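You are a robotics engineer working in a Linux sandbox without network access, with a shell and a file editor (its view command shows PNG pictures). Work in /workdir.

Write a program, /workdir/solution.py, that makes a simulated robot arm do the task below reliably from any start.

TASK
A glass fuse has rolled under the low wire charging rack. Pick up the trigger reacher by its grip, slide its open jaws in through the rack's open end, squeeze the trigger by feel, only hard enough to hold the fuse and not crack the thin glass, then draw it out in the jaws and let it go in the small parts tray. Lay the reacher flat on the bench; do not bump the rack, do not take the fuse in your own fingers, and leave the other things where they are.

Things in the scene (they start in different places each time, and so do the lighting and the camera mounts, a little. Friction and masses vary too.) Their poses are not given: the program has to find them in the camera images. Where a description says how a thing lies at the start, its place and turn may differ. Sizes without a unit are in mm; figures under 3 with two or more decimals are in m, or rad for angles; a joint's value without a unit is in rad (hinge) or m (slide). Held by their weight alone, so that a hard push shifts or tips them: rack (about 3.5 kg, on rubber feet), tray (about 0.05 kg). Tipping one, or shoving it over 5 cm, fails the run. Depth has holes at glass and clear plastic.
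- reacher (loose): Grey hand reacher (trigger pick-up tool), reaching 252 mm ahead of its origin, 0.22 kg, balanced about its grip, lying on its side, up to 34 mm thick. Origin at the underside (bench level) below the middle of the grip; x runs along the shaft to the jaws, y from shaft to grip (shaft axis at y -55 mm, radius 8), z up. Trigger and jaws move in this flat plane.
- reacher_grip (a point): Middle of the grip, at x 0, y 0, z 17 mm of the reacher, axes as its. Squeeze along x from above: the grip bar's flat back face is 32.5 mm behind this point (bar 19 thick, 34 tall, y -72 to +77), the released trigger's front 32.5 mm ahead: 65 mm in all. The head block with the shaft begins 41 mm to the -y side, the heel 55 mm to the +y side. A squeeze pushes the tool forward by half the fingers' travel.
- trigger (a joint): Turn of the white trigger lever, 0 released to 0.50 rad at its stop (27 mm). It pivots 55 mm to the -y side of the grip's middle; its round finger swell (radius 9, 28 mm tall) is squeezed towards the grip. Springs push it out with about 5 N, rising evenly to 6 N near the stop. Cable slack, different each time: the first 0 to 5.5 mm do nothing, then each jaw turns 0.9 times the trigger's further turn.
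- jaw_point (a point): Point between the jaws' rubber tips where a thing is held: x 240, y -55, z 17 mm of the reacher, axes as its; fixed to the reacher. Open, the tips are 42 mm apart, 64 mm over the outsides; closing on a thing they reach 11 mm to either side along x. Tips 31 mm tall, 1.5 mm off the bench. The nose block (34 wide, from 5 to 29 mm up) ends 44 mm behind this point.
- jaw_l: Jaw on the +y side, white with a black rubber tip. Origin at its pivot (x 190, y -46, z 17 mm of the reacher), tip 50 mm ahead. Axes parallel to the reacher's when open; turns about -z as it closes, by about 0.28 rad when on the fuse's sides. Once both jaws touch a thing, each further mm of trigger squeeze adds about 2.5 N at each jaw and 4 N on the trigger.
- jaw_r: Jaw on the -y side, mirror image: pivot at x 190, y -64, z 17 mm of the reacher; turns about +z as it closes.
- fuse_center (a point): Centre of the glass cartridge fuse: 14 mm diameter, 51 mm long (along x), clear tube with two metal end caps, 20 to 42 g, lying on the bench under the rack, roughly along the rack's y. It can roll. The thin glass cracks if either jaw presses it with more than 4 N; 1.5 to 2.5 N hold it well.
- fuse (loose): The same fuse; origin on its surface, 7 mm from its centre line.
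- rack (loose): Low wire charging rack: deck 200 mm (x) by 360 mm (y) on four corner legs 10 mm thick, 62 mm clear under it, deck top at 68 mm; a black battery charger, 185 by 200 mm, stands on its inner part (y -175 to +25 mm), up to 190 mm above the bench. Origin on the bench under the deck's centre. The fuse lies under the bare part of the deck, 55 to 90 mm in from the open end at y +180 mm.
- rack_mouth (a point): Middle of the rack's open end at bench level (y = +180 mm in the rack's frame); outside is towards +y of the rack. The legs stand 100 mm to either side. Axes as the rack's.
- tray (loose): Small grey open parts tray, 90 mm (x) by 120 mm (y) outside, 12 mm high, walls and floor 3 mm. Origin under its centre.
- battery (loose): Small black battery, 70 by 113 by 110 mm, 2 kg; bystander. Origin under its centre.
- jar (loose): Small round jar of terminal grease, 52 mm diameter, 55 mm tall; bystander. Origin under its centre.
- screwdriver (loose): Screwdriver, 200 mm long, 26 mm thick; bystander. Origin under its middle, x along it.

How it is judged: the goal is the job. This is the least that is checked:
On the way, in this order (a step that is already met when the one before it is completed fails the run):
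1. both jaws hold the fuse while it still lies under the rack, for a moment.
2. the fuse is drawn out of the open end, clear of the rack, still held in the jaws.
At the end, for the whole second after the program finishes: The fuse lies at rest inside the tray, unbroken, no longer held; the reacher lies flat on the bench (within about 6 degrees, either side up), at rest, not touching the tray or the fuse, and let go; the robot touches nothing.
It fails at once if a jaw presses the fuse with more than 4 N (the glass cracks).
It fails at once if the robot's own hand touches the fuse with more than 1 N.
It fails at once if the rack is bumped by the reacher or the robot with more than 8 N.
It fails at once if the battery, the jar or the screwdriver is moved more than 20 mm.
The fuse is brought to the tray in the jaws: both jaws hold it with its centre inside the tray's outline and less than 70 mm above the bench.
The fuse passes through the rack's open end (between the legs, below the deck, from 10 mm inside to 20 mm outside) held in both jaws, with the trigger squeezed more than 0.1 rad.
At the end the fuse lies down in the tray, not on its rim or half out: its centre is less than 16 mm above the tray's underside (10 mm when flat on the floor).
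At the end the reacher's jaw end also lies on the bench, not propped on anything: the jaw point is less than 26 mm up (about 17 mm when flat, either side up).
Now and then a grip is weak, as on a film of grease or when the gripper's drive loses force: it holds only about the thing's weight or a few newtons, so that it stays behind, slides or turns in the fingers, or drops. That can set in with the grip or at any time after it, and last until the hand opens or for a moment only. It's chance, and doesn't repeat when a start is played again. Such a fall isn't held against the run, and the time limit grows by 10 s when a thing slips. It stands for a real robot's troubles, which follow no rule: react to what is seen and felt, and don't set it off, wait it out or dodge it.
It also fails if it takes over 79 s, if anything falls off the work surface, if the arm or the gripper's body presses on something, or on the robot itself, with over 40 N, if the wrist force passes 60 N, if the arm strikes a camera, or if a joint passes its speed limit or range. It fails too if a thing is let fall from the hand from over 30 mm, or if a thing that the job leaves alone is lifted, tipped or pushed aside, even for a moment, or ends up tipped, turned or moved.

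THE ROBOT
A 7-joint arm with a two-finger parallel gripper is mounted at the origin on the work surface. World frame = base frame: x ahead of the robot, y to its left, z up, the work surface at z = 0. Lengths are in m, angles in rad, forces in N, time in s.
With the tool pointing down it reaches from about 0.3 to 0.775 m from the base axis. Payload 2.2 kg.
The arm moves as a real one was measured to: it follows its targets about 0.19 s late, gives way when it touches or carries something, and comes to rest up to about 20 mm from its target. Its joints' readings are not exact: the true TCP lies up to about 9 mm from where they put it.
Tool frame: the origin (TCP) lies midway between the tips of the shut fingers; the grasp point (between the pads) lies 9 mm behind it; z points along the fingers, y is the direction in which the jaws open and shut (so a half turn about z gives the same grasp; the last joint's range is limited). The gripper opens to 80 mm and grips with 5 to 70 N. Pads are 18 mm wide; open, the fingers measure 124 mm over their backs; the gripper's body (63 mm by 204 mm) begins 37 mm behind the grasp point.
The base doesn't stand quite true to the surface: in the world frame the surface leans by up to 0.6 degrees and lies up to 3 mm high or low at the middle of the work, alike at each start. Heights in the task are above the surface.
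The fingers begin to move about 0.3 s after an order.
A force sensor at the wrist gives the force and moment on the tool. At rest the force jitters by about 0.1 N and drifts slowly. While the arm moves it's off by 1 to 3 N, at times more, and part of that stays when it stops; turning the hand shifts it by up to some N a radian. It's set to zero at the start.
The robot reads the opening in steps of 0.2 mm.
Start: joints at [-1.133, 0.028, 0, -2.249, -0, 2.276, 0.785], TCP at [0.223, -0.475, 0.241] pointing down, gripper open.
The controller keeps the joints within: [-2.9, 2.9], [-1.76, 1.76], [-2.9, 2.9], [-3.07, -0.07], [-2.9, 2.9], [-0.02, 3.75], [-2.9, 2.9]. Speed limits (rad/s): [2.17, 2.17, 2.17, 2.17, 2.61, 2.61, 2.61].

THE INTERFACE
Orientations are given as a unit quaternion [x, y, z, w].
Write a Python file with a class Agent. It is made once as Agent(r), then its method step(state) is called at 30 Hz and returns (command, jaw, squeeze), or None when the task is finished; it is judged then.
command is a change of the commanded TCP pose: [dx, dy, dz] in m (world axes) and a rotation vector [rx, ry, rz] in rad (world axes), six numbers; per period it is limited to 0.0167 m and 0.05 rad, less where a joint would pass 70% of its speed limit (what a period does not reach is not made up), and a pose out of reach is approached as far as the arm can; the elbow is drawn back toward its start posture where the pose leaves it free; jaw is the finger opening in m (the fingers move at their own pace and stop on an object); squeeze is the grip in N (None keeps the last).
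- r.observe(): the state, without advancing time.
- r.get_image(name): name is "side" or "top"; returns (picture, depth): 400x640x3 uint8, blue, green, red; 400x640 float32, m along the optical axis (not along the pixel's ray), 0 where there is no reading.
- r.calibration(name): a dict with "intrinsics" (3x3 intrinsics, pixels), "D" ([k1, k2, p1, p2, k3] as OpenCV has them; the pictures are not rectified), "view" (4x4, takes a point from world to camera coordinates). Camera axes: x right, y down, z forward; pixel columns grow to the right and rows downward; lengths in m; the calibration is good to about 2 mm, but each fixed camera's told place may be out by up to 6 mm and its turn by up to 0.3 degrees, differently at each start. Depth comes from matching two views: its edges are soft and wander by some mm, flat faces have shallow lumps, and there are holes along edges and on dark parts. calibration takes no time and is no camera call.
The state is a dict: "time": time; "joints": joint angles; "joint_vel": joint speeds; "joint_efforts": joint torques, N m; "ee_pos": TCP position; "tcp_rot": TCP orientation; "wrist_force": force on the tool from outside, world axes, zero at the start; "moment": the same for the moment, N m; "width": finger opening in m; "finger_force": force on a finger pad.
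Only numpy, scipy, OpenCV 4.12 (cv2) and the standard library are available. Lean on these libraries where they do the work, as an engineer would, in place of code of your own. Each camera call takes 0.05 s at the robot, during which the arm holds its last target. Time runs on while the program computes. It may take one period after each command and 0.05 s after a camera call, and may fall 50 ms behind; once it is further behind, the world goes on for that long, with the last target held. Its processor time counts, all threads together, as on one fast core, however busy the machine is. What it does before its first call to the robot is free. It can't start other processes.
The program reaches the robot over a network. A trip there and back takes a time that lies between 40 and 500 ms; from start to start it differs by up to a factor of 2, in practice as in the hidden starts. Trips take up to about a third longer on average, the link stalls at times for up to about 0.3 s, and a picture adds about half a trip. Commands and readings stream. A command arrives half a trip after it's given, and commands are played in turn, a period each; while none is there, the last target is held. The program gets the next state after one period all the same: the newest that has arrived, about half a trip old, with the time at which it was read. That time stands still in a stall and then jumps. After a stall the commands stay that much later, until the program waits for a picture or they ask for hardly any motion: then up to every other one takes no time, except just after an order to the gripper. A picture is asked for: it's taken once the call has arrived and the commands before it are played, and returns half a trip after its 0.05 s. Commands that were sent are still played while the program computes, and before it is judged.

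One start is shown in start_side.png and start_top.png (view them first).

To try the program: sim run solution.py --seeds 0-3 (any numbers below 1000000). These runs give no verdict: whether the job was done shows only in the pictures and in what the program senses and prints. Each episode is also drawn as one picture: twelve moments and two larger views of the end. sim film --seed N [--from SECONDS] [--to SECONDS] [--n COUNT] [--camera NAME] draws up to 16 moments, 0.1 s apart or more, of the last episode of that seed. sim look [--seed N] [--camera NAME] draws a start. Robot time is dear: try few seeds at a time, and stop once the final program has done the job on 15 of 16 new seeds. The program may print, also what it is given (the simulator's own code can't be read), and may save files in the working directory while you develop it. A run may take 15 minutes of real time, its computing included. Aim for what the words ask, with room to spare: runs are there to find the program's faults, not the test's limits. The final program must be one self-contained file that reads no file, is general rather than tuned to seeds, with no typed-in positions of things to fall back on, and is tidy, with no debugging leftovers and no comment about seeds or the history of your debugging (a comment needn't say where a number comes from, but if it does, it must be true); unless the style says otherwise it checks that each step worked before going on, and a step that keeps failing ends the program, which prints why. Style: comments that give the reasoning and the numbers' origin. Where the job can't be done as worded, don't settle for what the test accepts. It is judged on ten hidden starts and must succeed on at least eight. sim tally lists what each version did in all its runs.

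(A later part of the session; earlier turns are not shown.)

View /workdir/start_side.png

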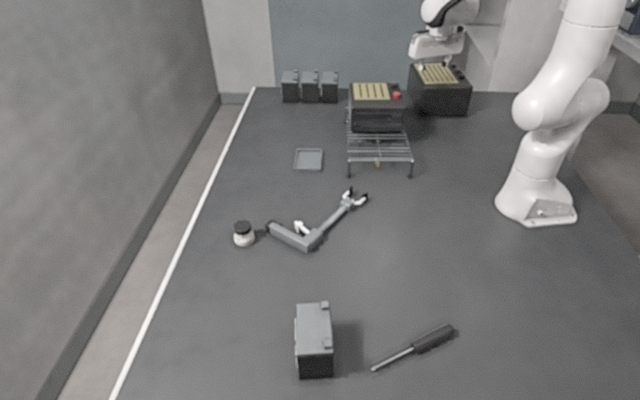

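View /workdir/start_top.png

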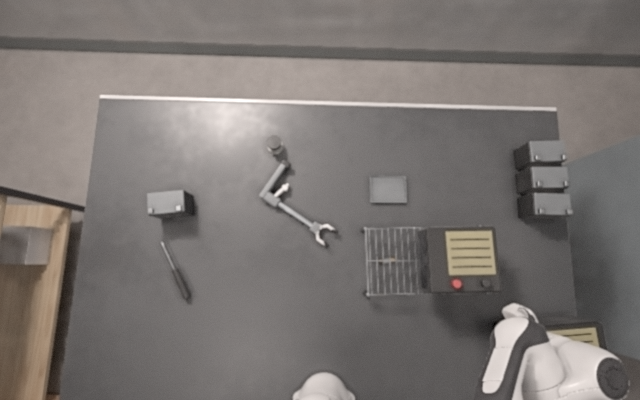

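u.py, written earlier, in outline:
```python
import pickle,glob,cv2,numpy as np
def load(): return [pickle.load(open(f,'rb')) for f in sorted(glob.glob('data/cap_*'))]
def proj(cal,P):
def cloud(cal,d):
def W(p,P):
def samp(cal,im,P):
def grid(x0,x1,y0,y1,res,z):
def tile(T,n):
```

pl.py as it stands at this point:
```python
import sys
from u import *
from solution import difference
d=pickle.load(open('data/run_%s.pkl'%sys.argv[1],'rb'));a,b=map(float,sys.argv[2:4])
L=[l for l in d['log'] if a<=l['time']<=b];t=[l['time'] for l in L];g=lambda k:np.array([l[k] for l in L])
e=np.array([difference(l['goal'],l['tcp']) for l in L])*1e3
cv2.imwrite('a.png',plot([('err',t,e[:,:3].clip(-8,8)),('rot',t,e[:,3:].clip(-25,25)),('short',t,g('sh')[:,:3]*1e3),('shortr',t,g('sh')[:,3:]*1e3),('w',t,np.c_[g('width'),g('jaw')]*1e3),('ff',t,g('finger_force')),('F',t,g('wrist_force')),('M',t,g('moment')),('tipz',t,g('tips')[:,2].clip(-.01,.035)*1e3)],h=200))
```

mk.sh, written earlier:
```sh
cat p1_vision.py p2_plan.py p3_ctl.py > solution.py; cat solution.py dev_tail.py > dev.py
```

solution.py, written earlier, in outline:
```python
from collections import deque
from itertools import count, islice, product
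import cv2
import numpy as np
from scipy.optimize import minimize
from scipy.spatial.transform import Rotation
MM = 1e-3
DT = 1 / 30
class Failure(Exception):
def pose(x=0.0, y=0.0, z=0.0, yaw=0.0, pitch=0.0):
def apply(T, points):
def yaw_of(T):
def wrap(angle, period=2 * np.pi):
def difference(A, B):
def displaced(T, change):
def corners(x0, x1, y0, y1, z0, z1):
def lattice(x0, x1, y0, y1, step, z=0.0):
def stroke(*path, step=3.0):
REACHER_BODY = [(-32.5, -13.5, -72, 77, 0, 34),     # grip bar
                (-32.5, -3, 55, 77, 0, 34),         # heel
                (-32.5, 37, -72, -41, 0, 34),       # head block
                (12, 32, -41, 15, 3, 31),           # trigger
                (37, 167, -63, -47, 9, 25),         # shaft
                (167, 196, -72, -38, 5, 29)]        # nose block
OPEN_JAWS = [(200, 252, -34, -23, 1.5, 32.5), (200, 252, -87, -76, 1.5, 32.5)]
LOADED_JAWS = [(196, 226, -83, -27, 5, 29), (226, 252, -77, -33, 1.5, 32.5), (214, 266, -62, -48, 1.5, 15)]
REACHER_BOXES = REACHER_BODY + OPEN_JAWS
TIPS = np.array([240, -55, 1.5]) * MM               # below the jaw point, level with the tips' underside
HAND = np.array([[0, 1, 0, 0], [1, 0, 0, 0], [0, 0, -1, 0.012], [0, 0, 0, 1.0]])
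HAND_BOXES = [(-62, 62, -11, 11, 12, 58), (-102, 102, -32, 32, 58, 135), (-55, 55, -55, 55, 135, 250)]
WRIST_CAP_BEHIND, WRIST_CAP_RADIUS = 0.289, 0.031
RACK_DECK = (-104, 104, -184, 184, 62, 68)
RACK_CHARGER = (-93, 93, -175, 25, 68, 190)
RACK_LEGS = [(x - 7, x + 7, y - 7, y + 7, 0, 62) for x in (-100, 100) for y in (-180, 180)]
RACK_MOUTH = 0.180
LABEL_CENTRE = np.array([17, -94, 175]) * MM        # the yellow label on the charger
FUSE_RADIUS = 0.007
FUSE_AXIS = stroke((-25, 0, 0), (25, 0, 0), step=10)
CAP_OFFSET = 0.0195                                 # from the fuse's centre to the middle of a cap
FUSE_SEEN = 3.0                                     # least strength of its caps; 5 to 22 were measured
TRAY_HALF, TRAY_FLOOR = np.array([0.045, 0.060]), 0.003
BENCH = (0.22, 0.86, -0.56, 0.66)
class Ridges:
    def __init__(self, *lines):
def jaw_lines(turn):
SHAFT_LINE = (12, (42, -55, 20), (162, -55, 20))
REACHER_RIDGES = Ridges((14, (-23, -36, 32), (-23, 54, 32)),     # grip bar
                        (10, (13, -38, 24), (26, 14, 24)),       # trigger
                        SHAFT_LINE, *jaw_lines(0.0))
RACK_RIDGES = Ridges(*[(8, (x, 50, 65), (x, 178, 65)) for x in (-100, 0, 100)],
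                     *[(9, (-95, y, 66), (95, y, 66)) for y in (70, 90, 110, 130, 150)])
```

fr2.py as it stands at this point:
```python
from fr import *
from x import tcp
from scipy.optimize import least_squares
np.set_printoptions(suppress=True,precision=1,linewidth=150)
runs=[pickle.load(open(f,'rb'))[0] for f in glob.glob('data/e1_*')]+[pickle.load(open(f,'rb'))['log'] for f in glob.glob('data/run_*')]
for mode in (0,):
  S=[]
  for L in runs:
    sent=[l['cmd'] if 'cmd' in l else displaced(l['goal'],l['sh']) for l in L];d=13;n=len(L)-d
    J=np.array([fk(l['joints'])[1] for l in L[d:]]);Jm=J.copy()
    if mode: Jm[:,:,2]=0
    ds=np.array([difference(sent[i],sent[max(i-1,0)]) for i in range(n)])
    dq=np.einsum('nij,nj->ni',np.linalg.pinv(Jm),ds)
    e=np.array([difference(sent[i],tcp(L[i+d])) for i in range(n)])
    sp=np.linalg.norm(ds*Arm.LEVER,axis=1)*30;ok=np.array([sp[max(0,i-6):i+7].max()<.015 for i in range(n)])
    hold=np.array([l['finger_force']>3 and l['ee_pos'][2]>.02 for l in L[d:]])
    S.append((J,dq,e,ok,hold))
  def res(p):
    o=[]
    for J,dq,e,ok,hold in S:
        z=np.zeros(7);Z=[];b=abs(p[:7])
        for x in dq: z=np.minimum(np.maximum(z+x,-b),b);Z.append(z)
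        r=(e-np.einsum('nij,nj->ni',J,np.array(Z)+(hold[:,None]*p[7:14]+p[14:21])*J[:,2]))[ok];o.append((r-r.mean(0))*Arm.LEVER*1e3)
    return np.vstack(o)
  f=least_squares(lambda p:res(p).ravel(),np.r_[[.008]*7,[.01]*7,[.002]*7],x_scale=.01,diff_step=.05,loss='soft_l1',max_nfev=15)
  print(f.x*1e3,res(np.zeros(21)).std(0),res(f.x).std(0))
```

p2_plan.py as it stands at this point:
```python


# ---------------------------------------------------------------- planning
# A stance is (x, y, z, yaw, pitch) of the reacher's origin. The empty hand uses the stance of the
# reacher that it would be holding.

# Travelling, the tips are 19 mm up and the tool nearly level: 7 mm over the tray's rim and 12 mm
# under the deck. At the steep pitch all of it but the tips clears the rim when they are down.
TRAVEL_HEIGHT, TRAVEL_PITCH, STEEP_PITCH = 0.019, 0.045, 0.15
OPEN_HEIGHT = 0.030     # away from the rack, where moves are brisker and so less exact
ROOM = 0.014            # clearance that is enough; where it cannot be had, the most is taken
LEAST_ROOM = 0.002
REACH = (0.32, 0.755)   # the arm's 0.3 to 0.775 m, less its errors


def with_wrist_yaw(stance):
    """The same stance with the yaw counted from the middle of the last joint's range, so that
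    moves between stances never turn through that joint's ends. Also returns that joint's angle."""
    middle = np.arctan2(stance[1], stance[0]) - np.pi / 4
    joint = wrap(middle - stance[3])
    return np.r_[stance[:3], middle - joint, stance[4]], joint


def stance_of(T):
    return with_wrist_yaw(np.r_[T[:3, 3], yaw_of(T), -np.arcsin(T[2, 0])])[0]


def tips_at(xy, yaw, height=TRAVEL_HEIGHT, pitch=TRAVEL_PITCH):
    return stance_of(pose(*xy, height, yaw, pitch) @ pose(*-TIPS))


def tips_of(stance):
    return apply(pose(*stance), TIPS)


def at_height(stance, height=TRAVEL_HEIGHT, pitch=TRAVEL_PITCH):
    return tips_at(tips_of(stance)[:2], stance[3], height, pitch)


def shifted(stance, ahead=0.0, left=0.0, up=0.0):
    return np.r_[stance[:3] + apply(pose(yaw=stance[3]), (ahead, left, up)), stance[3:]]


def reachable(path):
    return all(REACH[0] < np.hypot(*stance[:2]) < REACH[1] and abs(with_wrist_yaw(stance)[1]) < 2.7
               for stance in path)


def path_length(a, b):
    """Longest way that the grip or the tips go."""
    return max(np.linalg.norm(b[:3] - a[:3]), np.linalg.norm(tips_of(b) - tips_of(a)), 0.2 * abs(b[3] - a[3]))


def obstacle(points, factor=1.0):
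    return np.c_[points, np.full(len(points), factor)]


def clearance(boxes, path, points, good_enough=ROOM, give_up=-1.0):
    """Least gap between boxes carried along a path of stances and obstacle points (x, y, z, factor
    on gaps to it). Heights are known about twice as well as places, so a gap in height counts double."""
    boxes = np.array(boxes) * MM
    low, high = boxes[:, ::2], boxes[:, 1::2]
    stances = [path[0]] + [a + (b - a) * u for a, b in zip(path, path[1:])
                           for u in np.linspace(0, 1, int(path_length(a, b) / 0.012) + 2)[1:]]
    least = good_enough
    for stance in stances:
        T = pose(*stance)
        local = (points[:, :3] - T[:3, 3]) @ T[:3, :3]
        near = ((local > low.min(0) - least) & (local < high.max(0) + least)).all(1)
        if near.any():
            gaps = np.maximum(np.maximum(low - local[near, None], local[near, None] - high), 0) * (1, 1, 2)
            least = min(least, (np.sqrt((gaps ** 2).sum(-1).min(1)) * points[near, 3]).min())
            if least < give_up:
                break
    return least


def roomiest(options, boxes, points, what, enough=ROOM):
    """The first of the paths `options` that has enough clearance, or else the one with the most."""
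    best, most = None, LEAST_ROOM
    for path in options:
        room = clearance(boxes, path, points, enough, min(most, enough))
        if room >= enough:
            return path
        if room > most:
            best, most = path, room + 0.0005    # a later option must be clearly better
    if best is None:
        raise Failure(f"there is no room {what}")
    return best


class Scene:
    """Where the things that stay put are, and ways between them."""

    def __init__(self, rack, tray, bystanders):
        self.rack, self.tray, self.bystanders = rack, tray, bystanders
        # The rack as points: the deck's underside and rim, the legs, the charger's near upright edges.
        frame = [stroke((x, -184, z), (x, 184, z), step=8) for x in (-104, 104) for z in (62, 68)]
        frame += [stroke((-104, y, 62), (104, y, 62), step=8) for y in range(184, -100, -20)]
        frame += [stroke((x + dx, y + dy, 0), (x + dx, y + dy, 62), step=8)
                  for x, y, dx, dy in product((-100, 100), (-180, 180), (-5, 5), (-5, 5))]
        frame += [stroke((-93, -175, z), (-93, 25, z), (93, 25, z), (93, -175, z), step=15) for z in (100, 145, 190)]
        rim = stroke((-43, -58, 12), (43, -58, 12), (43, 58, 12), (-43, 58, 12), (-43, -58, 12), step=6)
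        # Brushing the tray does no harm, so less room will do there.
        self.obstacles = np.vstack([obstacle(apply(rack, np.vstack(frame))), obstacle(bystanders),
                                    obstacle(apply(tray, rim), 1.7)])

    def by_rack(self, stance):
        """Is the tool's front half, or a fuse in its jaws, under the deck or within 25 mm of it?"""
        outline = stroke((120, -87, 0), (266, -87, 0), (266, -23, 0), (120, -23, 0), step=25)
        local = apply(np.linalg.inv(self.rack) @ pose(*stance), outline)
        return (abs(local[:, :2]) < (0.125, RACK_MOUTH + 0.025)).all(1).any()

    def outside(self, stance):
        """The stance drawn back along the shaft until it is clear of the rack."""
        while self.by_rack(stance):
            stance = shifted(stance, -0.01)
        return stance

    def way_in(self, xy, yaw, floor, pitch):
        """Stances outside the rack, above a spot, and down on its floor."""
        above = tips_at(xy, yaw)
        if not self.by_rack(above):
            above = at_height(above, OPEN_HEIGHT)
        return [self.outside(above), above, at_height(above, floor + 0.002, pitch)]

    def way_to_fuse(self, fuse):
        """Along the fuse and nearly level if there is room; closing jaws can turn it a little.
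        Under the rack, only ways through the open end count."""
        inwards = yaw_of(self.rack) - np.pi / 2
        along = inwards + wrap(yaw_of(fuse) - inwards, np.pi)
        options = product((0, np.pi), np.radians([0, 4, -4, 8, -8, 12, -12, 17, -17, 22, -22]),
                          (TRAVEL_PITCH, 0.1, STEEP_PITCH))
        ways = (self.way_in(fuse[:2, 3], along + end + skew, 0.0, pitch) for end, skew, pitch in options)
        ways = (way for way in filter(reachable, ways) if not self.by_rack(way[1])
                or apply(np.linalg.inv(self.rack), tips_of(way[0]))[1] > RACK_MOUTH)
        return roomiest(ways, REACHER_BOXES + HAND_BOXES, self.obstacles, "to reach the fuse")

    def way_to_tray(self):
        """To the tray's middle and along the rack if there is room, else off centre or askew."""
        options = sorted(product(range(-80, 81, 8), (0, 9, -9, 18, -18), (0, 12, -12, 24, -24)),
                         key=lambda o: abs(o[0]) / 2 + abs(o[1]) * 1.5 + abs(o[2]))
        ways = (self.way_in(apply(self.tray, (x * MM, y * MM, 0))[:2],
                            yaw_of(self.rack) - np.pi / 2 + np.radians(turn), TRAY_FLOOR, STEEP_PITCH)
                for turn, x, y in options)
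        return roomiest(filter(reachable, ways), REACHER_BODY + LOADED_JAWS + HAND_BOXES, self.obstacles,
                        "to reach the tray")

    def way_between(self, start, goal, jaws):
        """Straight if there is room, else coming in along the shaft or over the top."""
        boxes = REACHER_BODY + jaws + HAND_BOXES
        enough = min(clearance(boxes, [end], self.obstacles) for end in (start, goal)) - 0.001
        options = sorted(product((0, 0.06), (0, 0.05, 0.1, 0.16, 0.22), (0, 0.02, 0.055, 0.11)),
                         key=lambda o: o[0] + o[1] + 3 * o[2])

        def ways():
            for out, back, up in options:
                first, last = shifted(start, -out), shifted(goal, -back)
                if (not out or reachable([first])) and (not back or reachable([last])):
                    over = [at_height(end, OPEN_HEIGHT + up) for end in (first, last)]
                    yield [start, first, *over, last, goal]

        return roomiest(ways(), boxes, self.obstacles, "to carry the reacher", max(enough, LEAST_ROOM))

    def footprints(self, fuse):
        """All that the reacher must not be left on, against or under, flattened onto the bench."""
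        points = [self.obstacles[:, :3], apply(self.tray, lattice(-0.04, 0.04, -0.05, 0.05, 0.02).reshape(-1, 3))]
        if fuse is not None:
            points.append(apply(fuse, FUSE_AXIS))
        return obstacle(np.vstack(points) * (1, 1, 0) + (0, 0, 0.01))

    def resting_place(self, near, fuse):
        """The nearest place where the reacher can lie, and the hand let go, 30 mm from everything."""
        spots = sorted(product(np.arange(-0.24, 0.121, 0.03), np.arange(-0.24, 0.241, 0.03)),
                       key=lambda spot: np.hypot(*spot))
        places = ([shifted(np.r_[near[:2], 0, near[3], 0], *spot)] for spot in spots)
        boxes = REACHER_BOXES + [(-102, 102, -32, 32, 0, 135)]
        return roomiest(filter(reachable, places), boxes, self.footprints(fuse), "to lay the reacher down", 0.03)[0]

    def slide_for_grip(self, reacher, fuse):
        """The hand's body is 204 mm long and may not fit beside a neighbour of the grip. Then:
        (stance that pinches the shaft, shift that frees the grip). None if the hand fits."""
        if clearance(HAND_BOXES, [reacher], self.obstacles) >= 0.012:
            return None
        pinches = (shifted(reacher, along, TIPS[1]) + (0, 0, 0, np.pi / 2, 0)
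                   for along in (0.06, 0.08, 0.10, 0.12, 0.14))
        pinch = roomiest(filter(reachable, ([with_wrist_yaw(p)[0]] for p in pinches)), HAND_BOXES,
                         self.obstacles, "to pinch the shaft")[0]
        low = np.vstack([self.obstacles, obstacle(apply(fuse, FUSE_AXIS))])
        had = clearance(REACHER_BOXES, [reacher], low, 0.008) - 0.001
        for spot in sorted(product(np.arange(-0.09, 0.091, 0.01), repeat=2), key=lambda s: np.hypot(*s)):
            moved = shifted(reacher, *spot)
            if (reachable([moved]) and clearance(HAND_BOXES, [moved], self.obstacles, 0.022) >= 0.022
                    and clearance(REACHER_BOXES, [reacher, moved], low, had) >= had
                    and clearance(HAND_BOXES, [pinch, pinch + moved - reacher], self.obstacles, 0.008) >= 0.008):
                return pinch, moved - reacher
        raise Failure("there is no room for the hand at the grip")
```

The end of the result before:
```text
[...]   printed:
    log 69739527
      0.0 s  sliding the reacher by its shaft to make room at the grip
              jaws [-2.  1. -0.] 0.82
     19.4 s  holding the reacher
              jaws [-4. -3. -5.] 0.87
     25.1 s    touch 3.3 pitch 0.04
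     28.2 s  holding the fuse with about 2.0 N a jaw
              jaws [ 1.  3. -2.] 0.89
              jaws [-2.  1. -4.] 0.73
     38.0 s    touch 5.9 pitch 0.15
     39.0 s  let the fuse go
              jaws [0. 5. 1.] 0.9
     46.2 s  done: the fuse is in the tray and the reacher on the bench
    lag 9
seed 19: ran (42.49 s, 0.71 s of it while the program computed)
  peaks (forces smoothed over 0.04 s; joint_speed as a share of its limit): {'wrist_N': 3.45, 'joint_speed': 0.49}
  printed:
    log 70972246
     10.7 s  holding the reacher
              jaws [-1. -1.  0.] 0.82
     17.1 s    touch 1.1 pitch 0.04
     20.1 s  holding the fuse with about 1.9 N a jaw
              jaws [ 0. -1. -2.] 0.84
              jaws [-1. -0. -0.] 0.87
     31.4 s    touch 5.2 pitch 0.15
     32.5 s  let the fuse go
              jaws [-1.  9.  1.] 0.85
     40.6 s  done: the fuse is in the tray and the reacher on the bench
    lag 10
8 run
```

```bash
cd /workdir; cat > ev.py <<'E'
import sys,os
from u import *
from solution import *
fs=sorted(glob.glob('data/run_*'),key=os.path.getmtime)[-int(sys.argv[1]):]
T=[]
for f in fs:
    d=pickle.load(open(f,'rb'));cal=d['cal']['top'];a=d['pics'][0][2][0];b=d['pics'][-2][2][0]
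    G=grid(-.6,.36,.28,.86,.002,.01)[...,[1,0,2]]*[1,-1,1]
    A,B=samp(cal,a,G),samp(cal,b,G);Df=np.dstack([A[...,1],B[...,1],B[...,1]])
    P=apply(d['scene']['tray'],grid(-.09,.09,-.145,.145,.001,.01).transpose(1,0,2));Z=samp(cal,b,P);Y=samp(cal,a,P);Z=cv2.resize(np.vstack([Z,np.dstack([Y[...,1],Z[...,1],Z[...,1]])]),(160,A.shape[0])) if 0 else cv2.resize(np.vstack([Z,np.dstack([Y[...,1],Z[...,1],Z[...,1]])]),(234,A.shape[0]))
    t=np.hstack([Df,Z]);cv2.putText(t,f[9:-4],(3,15),0,.5,(0,255,255));T.append(t)
    L=d['log'];F=np.array([l['wrist_force'] for l in L]);ff=np.array([l['finger_force'] for l in L]);w=np.array([l['width'] for l in L])
    rack=np.linalg.inv(d['scene']['rack']);tp=np.array([l['tips'] for l in L]);tr=apply(rack,tp);und=(abs(tr[:,0])<.11)&(abs(tr[:,1])<.19)&(ff>3)&(w>.03)
    print(f[9:-4],'max ff %.2f'%ff[w>.03].max(),'tips under deck max %.1f'%(tp[und,2].max()*1e3),'|F| %.1f'%np.linalg.norm(F,axis=1).max())
cv2.imwrite('a.png',tile(T,2 if len(T)<=8 else 3))
E
python3 ev.py 8
```

View /workdir/a.png

```text
91723575 max ff 9.15 tips under deck max 19.6 |F| 3.8
63534615 max ff 9.15 tips under deck max 21.0 |F| 4.0
5496135 max ff 9.14 tips under deck max 21.4 |F| 5.2
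80395847 max ff 9.19 tips under deck max 21.8 |F| 7.4
87606788 max ff 9.08 tips under deck max 21.3 |F| 5.1
44513418 max ff 9.14 tips under deck max 84.2 |F| 4.0
70972246 max ff 9.14 tips under deck max 21.2 |F| 4.8
69739527 max ff 9.18 tips under deck max 85.0 |F| 4.2
```

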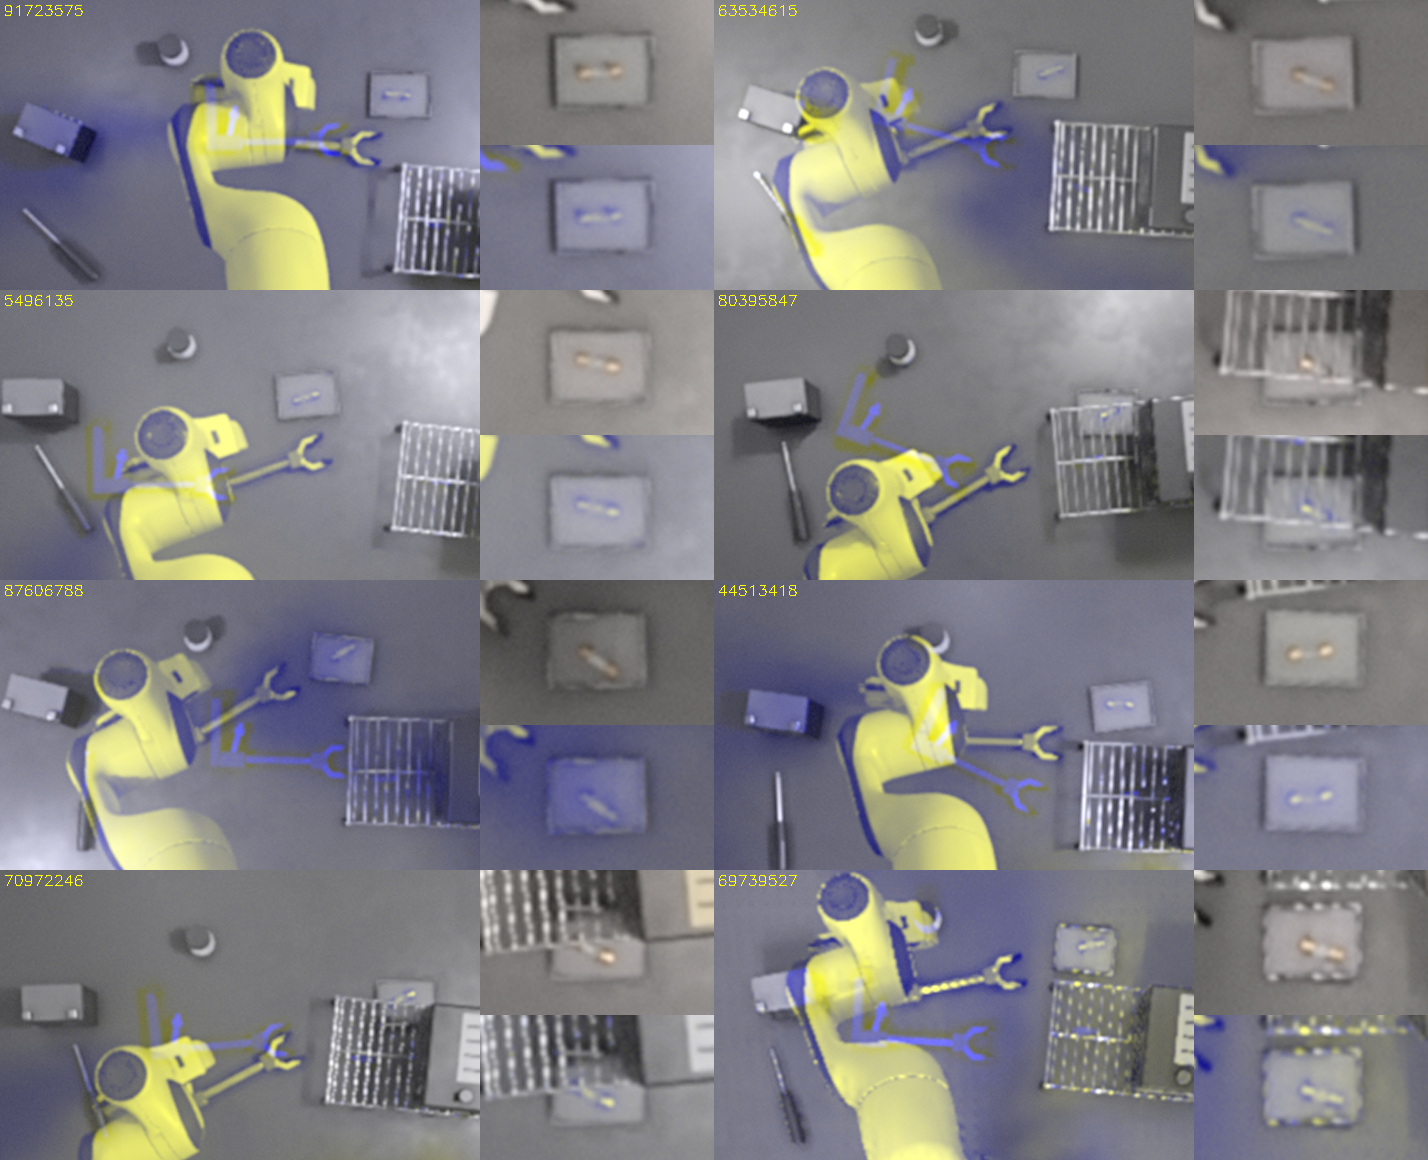

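```bash
cd /workdir; sed -i 's/o\[0\] + o\[1\] + 3 \* o\[2\]/o[0] + o[1] + 8 * o[2]/; s/"""Straight if there is room, else coming in along the shaft or over the top."""/"""Straight if there is room, else backing off and coming in along the shaft. Over the top\n        is the last choice, as a slip there would be a long fall."""/' p2_plan.py; sh mk.sh
python3 - <<'E'
from u import *
L=pickle.load(open('data/run_80395847.pkl','rb'))['log']
print([(round(l['time'],2),l['wrist_force'].round(1).tolist()) for l in L if np.linalg.norm(l['wrist_force'])>4])
E
cat > inj.py <<'E'
_B=Agent
class Agent(_B):
    t0=None
    def step(s,st):
        o=super().step(st)
        if o is None: return o
        tips=apply(s.tool(),TIPS);t=st['time'];r=apply(np.linalg.inv(s.scene.rack),tips)
        cond={1:s.spring and r[1]>.14,2:s.spring and tips[2]>.027,3:s.spring and r[1]>.2 and abs(r[0])>.09,4:s.holding and tips[2]>.027}[MODE]
        if s.t0 is None and cond: s.t0=t;print('inject',MODE,t)
        if s.t0 is not None and t-s.t0<{1:.35,2:.6,3:.35,4:.5}[MODE]: return o[0],{1:.0645,2:.072,3:.056,4:.07}[MODE],o[2]
        return o
E
for m in 1 2 3 4; do (cat dev.py; echo MODE=$m; cat inj.py) > i$m.py; sim run i$m.py --seeds $((19+m)) > o$m.txt & done; wait; cat o?.txt
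```

```text
[(46.82, [-2.5, -1.3, 6.8])]
seed 20: ran (59.18 s, 0.59 s of it while the program computed)
  peaks (forces smoothed over 0.04 s; joint_speed as a share of its limit): {'wrist_N': 3.33, 'joint_speed': 0.54}
  printed:
    log 37967272
      0.0 s  sliding the reacher by its shaft to make room at the grip
              jaws [ 0. -2. -1.] 0.87
     18.7 s  holding the reacher
              jaws [ -0. -10.  -3.] 0.87
     25.4 s    touch 5.4 pitch 0.10
     29.0 s  holding the fuse with about 1.9 N a jaw
    inject 1 30.9917
     31.7 s  trouble: the jaws have lost the fuse
              jaws [ 1.  3. -1.] 0.87
              jaws [-0. -1. -1.] 0.88
     39.1 s    touch 0.8 pitch 0.04
     42.8 s  holding the fuse with about 2.0 N a jaw
              jaws [2. 4. 0.] 0.89
              jaws [-3.  1. -1.] 0.86
     50.2 s    touch 3.3 pitch 0.15
     51.3 s  let the fuse go
              jaws [ 2.  5. -2.] 0.9
     57.3 s  done: the fuse is in the tray and the reacher on the bench
    lag 9
seed 20 drawn, picture: /workdir/pics/film_55_20.png
1 run
seed 21: ran (79.78 s, 1.86 s of it while the program computed)
  peaks (forces smoothed over 0.04 s; joint_speed as a share of its limit): {'wrist_N': 3.7, 'joint_speed': 0.47}
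  printed:
    log 2071406
     10.8 s  holding the reacher
              jaws [-2. -1.  0.] 0.65
     17.8 s    touch 1.4 pitch 0.10
     20.7 s  holding the fuse with about 1.9 N a jaw
              jaws [0. 2. 2.] 0.67
    inject 2 24.35
     24.9 s  trouble: the jaws have lost the fuse
     25.1 s  trouble: the grip has gone slack (0.0 N)
     36.9 s  holding the reacher
     36.9 s  trouble: there is no room to reach the fuse
     51.5 s  holding the reacher
              jaws [-3. -3. -5.] 0.68
     57.9 s    touch 4.7 pitch 0.15
     60.9 s  holding the fuse with about 2.0 N a jaw
              jaws [ 1.  3. -2.] 0.7
              jaws [ 0. -1.  0.] 0.73
     70.4 s    touch -1.3 pitch 0.15
     71.5 s  let the fuse go
              jaws [-1.  7. -0.] 0.88
     77.8 s  done: the fuse is in the tray and the reacher on the bench
    lag 11
seed 21 drawn, picture: /workdir/pics/film_56_21.png
1 run
seed 22: ran (43.5 s, 0.57 s of it while the program computed)
  peaks (forces smoothed over 0.04 s; joint_speed as a share of its limit): {'wrist_N': 3.69, 'joint_speed': 0.49}
  printed:
    log 19062468
      9.9 s  holding the reacher
              jaws [-2. -1.  1.] 0.84
     18.6 s    touch -8.0 pitch 0.04
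     22.0 s  holding the fuse with about 1.9 N a jaw
              jaws [ 1.  3. -1.] 0.88
              jaws [-1.  1. -2.] 0.79
     31.8 s    touch 4.3 pitch 0.15
     33.0 s  let the fuse go
              jaws [ 0.  8. -1.] 0.89
     41.5 s  done: the fuse is in the tray and the reacher on the bench
    lag 12
seed 22 drawn, picture: /workdir/pics/film_57_22.png
1 run
seed 23: ran (50.82 s, 1.09 s of it while the program computed)
  peaks (forces smoothed over 0.04 s; joint_speed as a share of its limit): {'wrist_N': 3.38, 'joint_speed': 0.55}
  printed:
    log 97061804
    inject 4 9.75
      9.8 s  holding the reacher
     10.5 s  trouble: the grip has gone slack (0.0 N)
     22.1 s  holding the reacher
              jaws [-1. -2. -2.] 0.88
     28.1 s    touch 1.2 pitch 0.04
     31.2 s  holding the fuse with about 2.0 N a jaw
              jaws [ 0.  3. -3.] 0.88
              jaws [-1.  0. -4.] 0.71
     40.7 s    touch 5.9 pitch 0.15
     42.0 s  let the fuse go
              jaws [-1.  5. -0.] 0.88
     49.0 s  done: the fuse is in the tray and the reacher on the bench
    lag 11
seed 23 drawn, picture: /workdir/pics/film_58_23.png
1 run
```

```bash
cd /workdir; python3 pl.py 19062468 6 24; python3 - <<'E'
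from u import *
d=pickle.load(open('data/run_2071406.pkl','rb'))
T=[]
for t,n,(im,_) in d['pics']:
    if n=='top':
        a=cv2.resize(im[130:310,200:500],None,fx=2,fy=2,interpolation=cv2.INTER_CUBIC);cv2.putText(a,'%.1f'%t,(3,15),0,.5,(0,255,255));T.append(a)
cv2.imwrite('b.png',tile(T[3:9],3))
E
```

View /workdir/a.png

View /workdir/b.png

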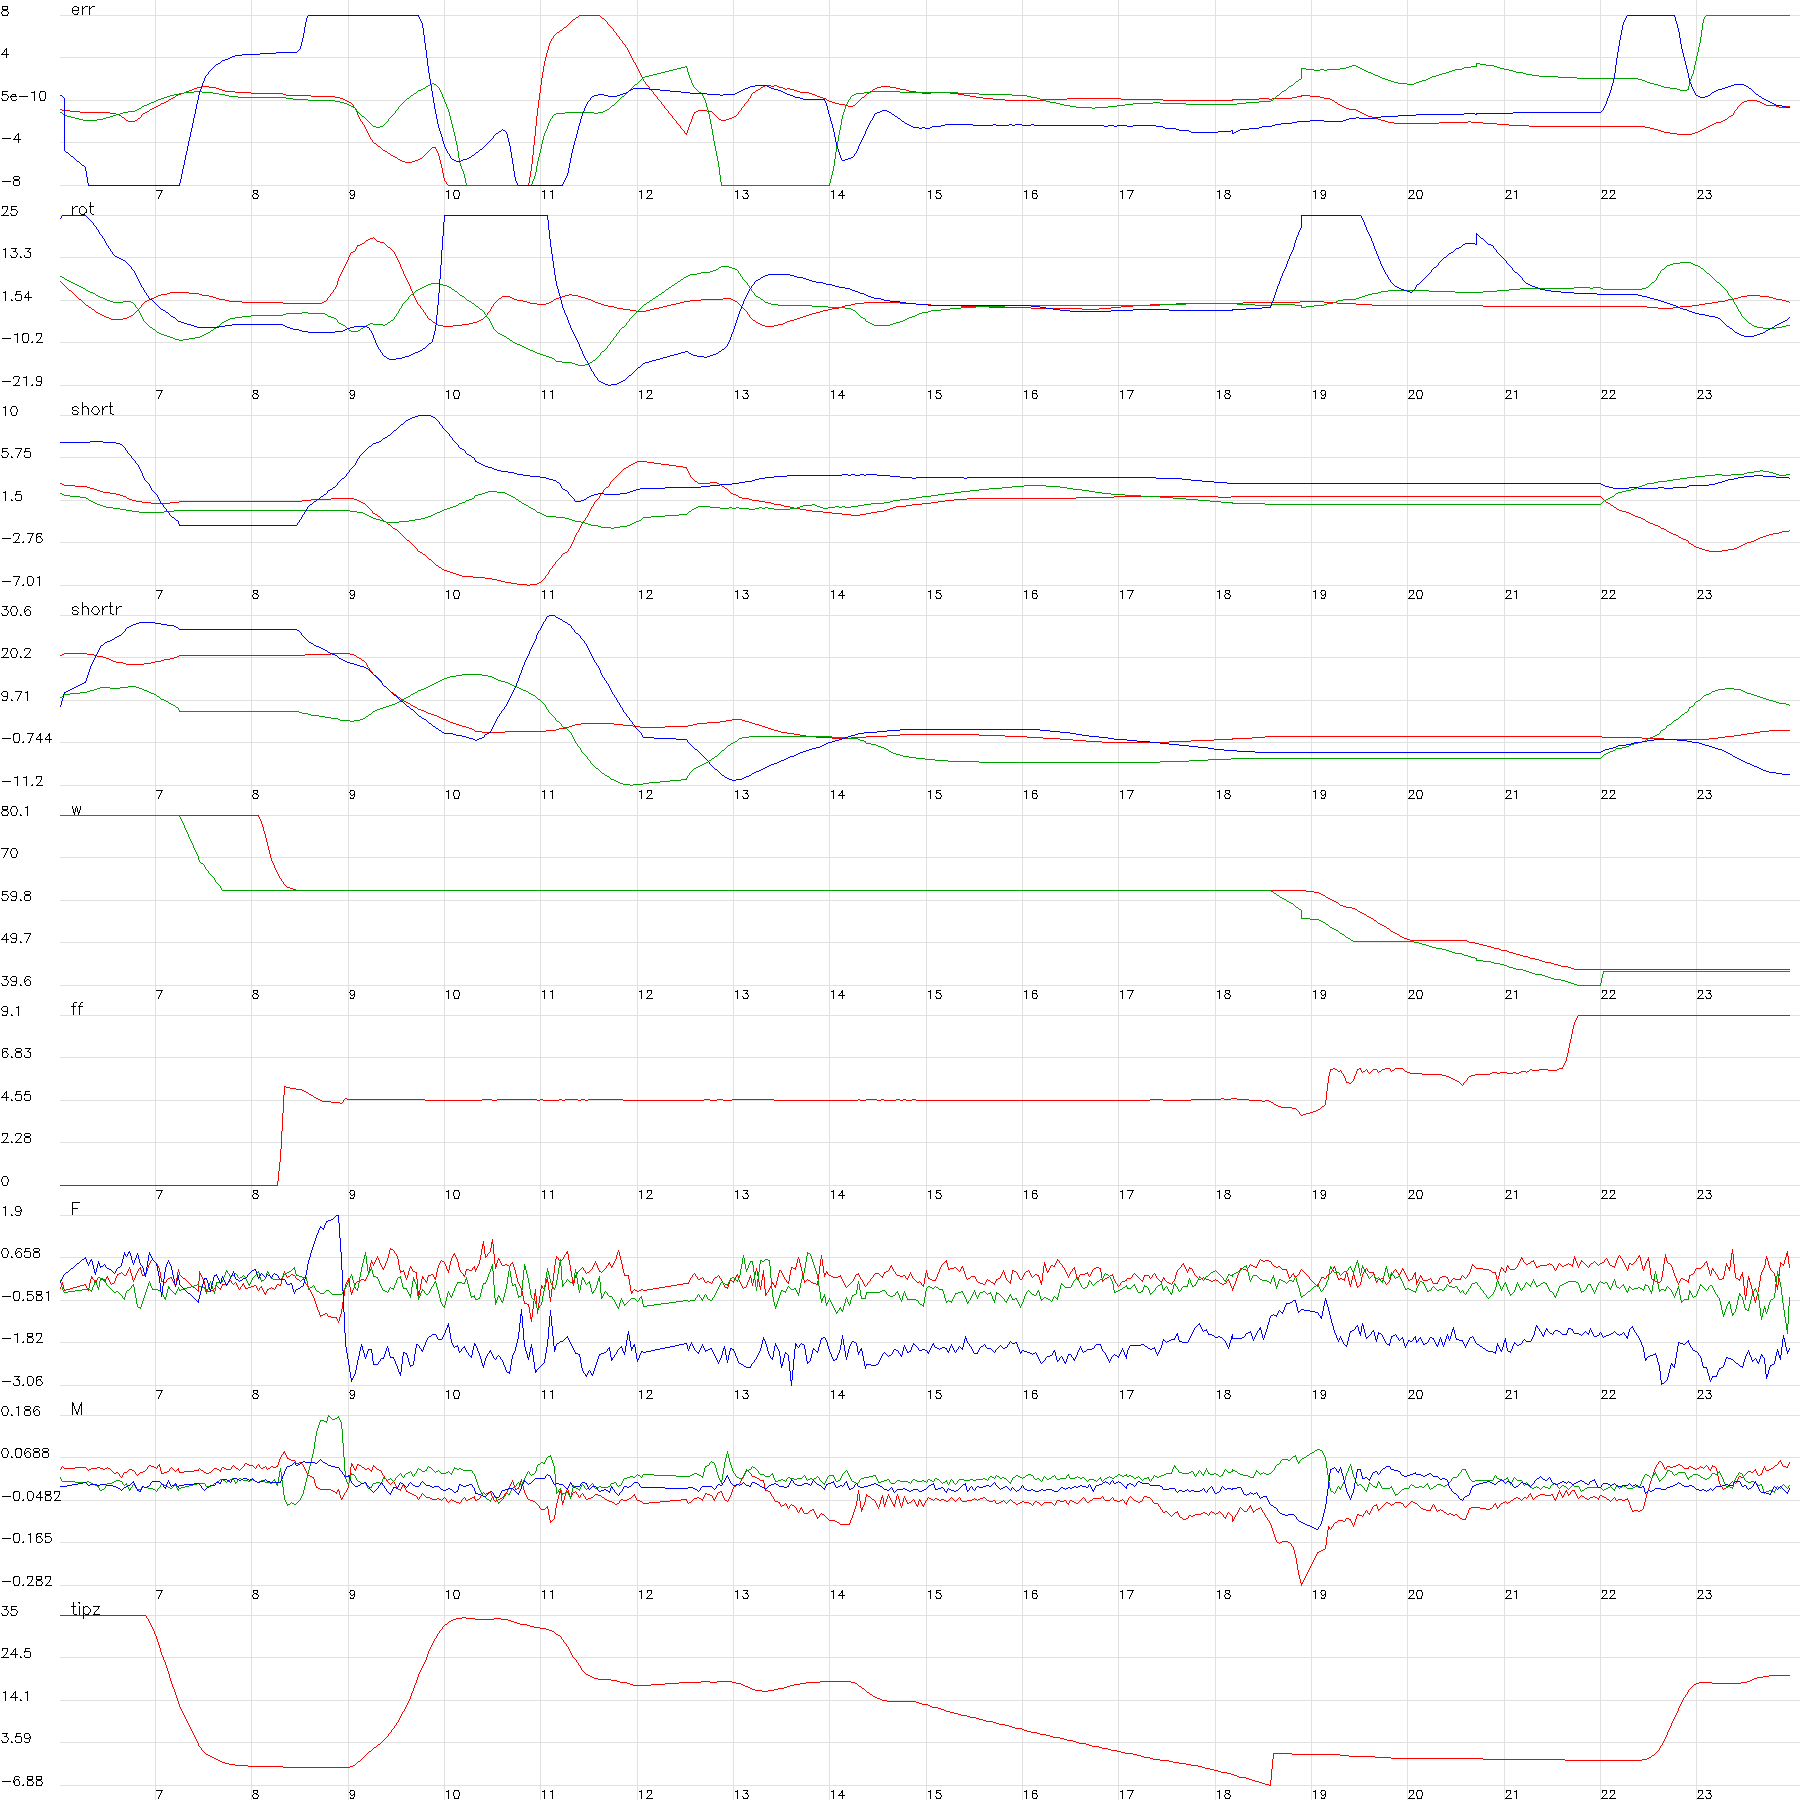

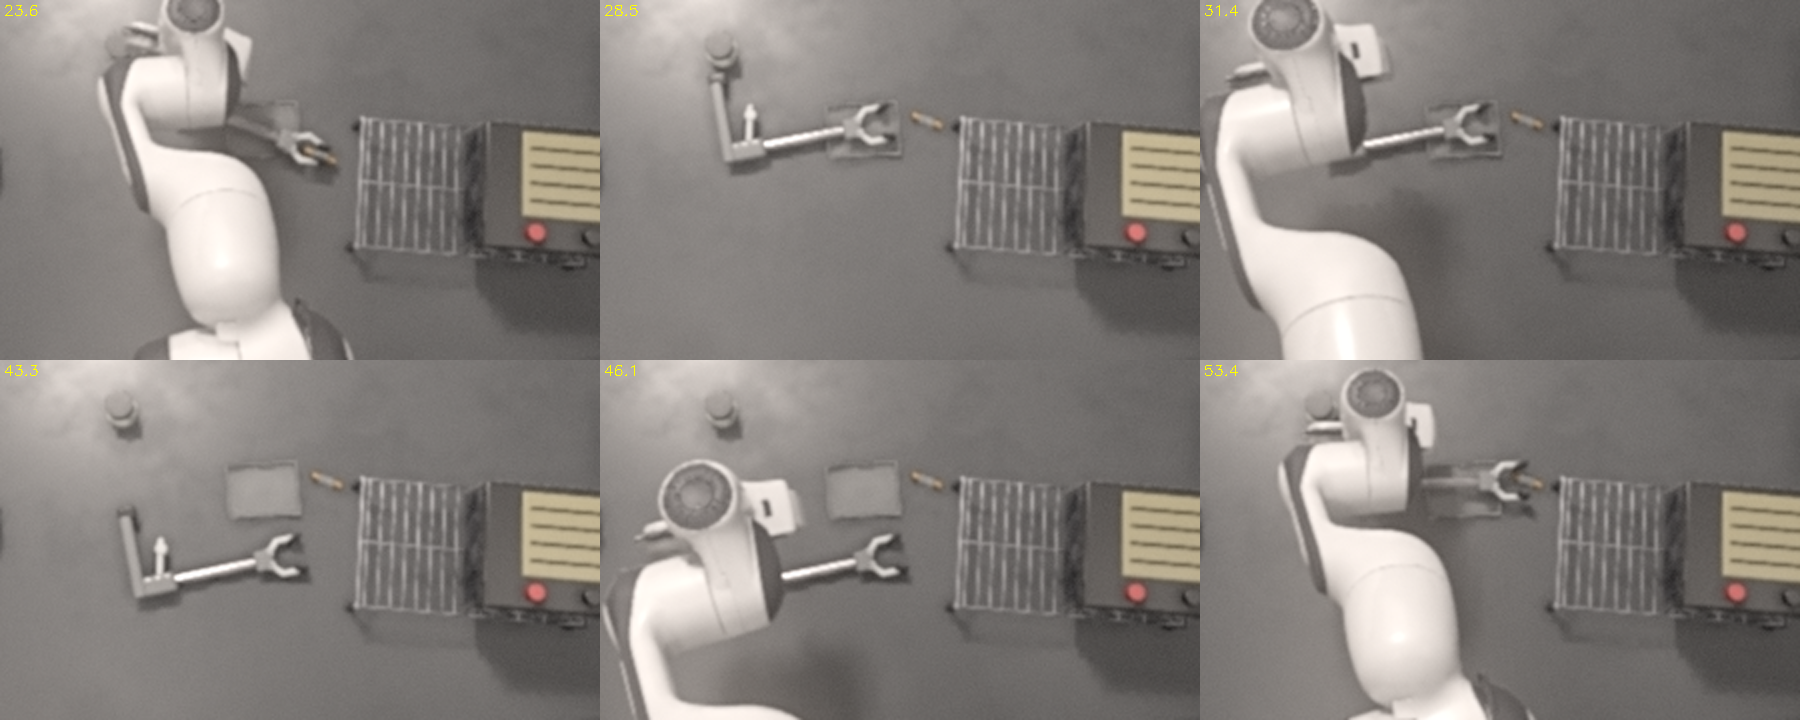

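```bash
cd /workdir; cat > td.py <<'E'
import os
from u import *
from solution import *
fs=sorted(glob.glob('data/run_*'),key=os.path.getmtime)[7:]
T=[]
for f in fs:
    L=pickle.load(open(f,'rb'))['log'];z=np.array([l['stance'][2] for l in L]);on=np.r_[False,abs(np.diff(z)+.0055/30)<1e-7,False]
    e=np.flatnonzero(np.diff(on.astype(int))).reshape(-1,2)
    for a,b in e:
        if b-a<8 or L[a]['width']<.06: continue
        S=L[a:b+12];S=[l for l,p in zip(S,L[a-1:]) if l['time']>p['time']];r=-pose(yaw=S[0]['stance'][3])[:3,1];t=[l['time']-L[b]['time'] for l in S]
        M=np.array([l['moment']@r for l in S]);ff=np.array([l['finger_force'] for l in S]);M-=np.median(M[6:14]);ff-=ff[10]
        Ms=np.convolve(M,np.ones(4)/4)[:len(M)]
        im=plot([(f[9:-4],t,np.c_[Ms.clip(-.04,.08),ff.clip(-.08,.16)/2,np.linspace(-.04,.08,len(t))])],w=470,h=220);T.append(im)
cv2.imwrite('a.png',tile(T,4))
E
python3 td.py
```

View /workdir/a.png

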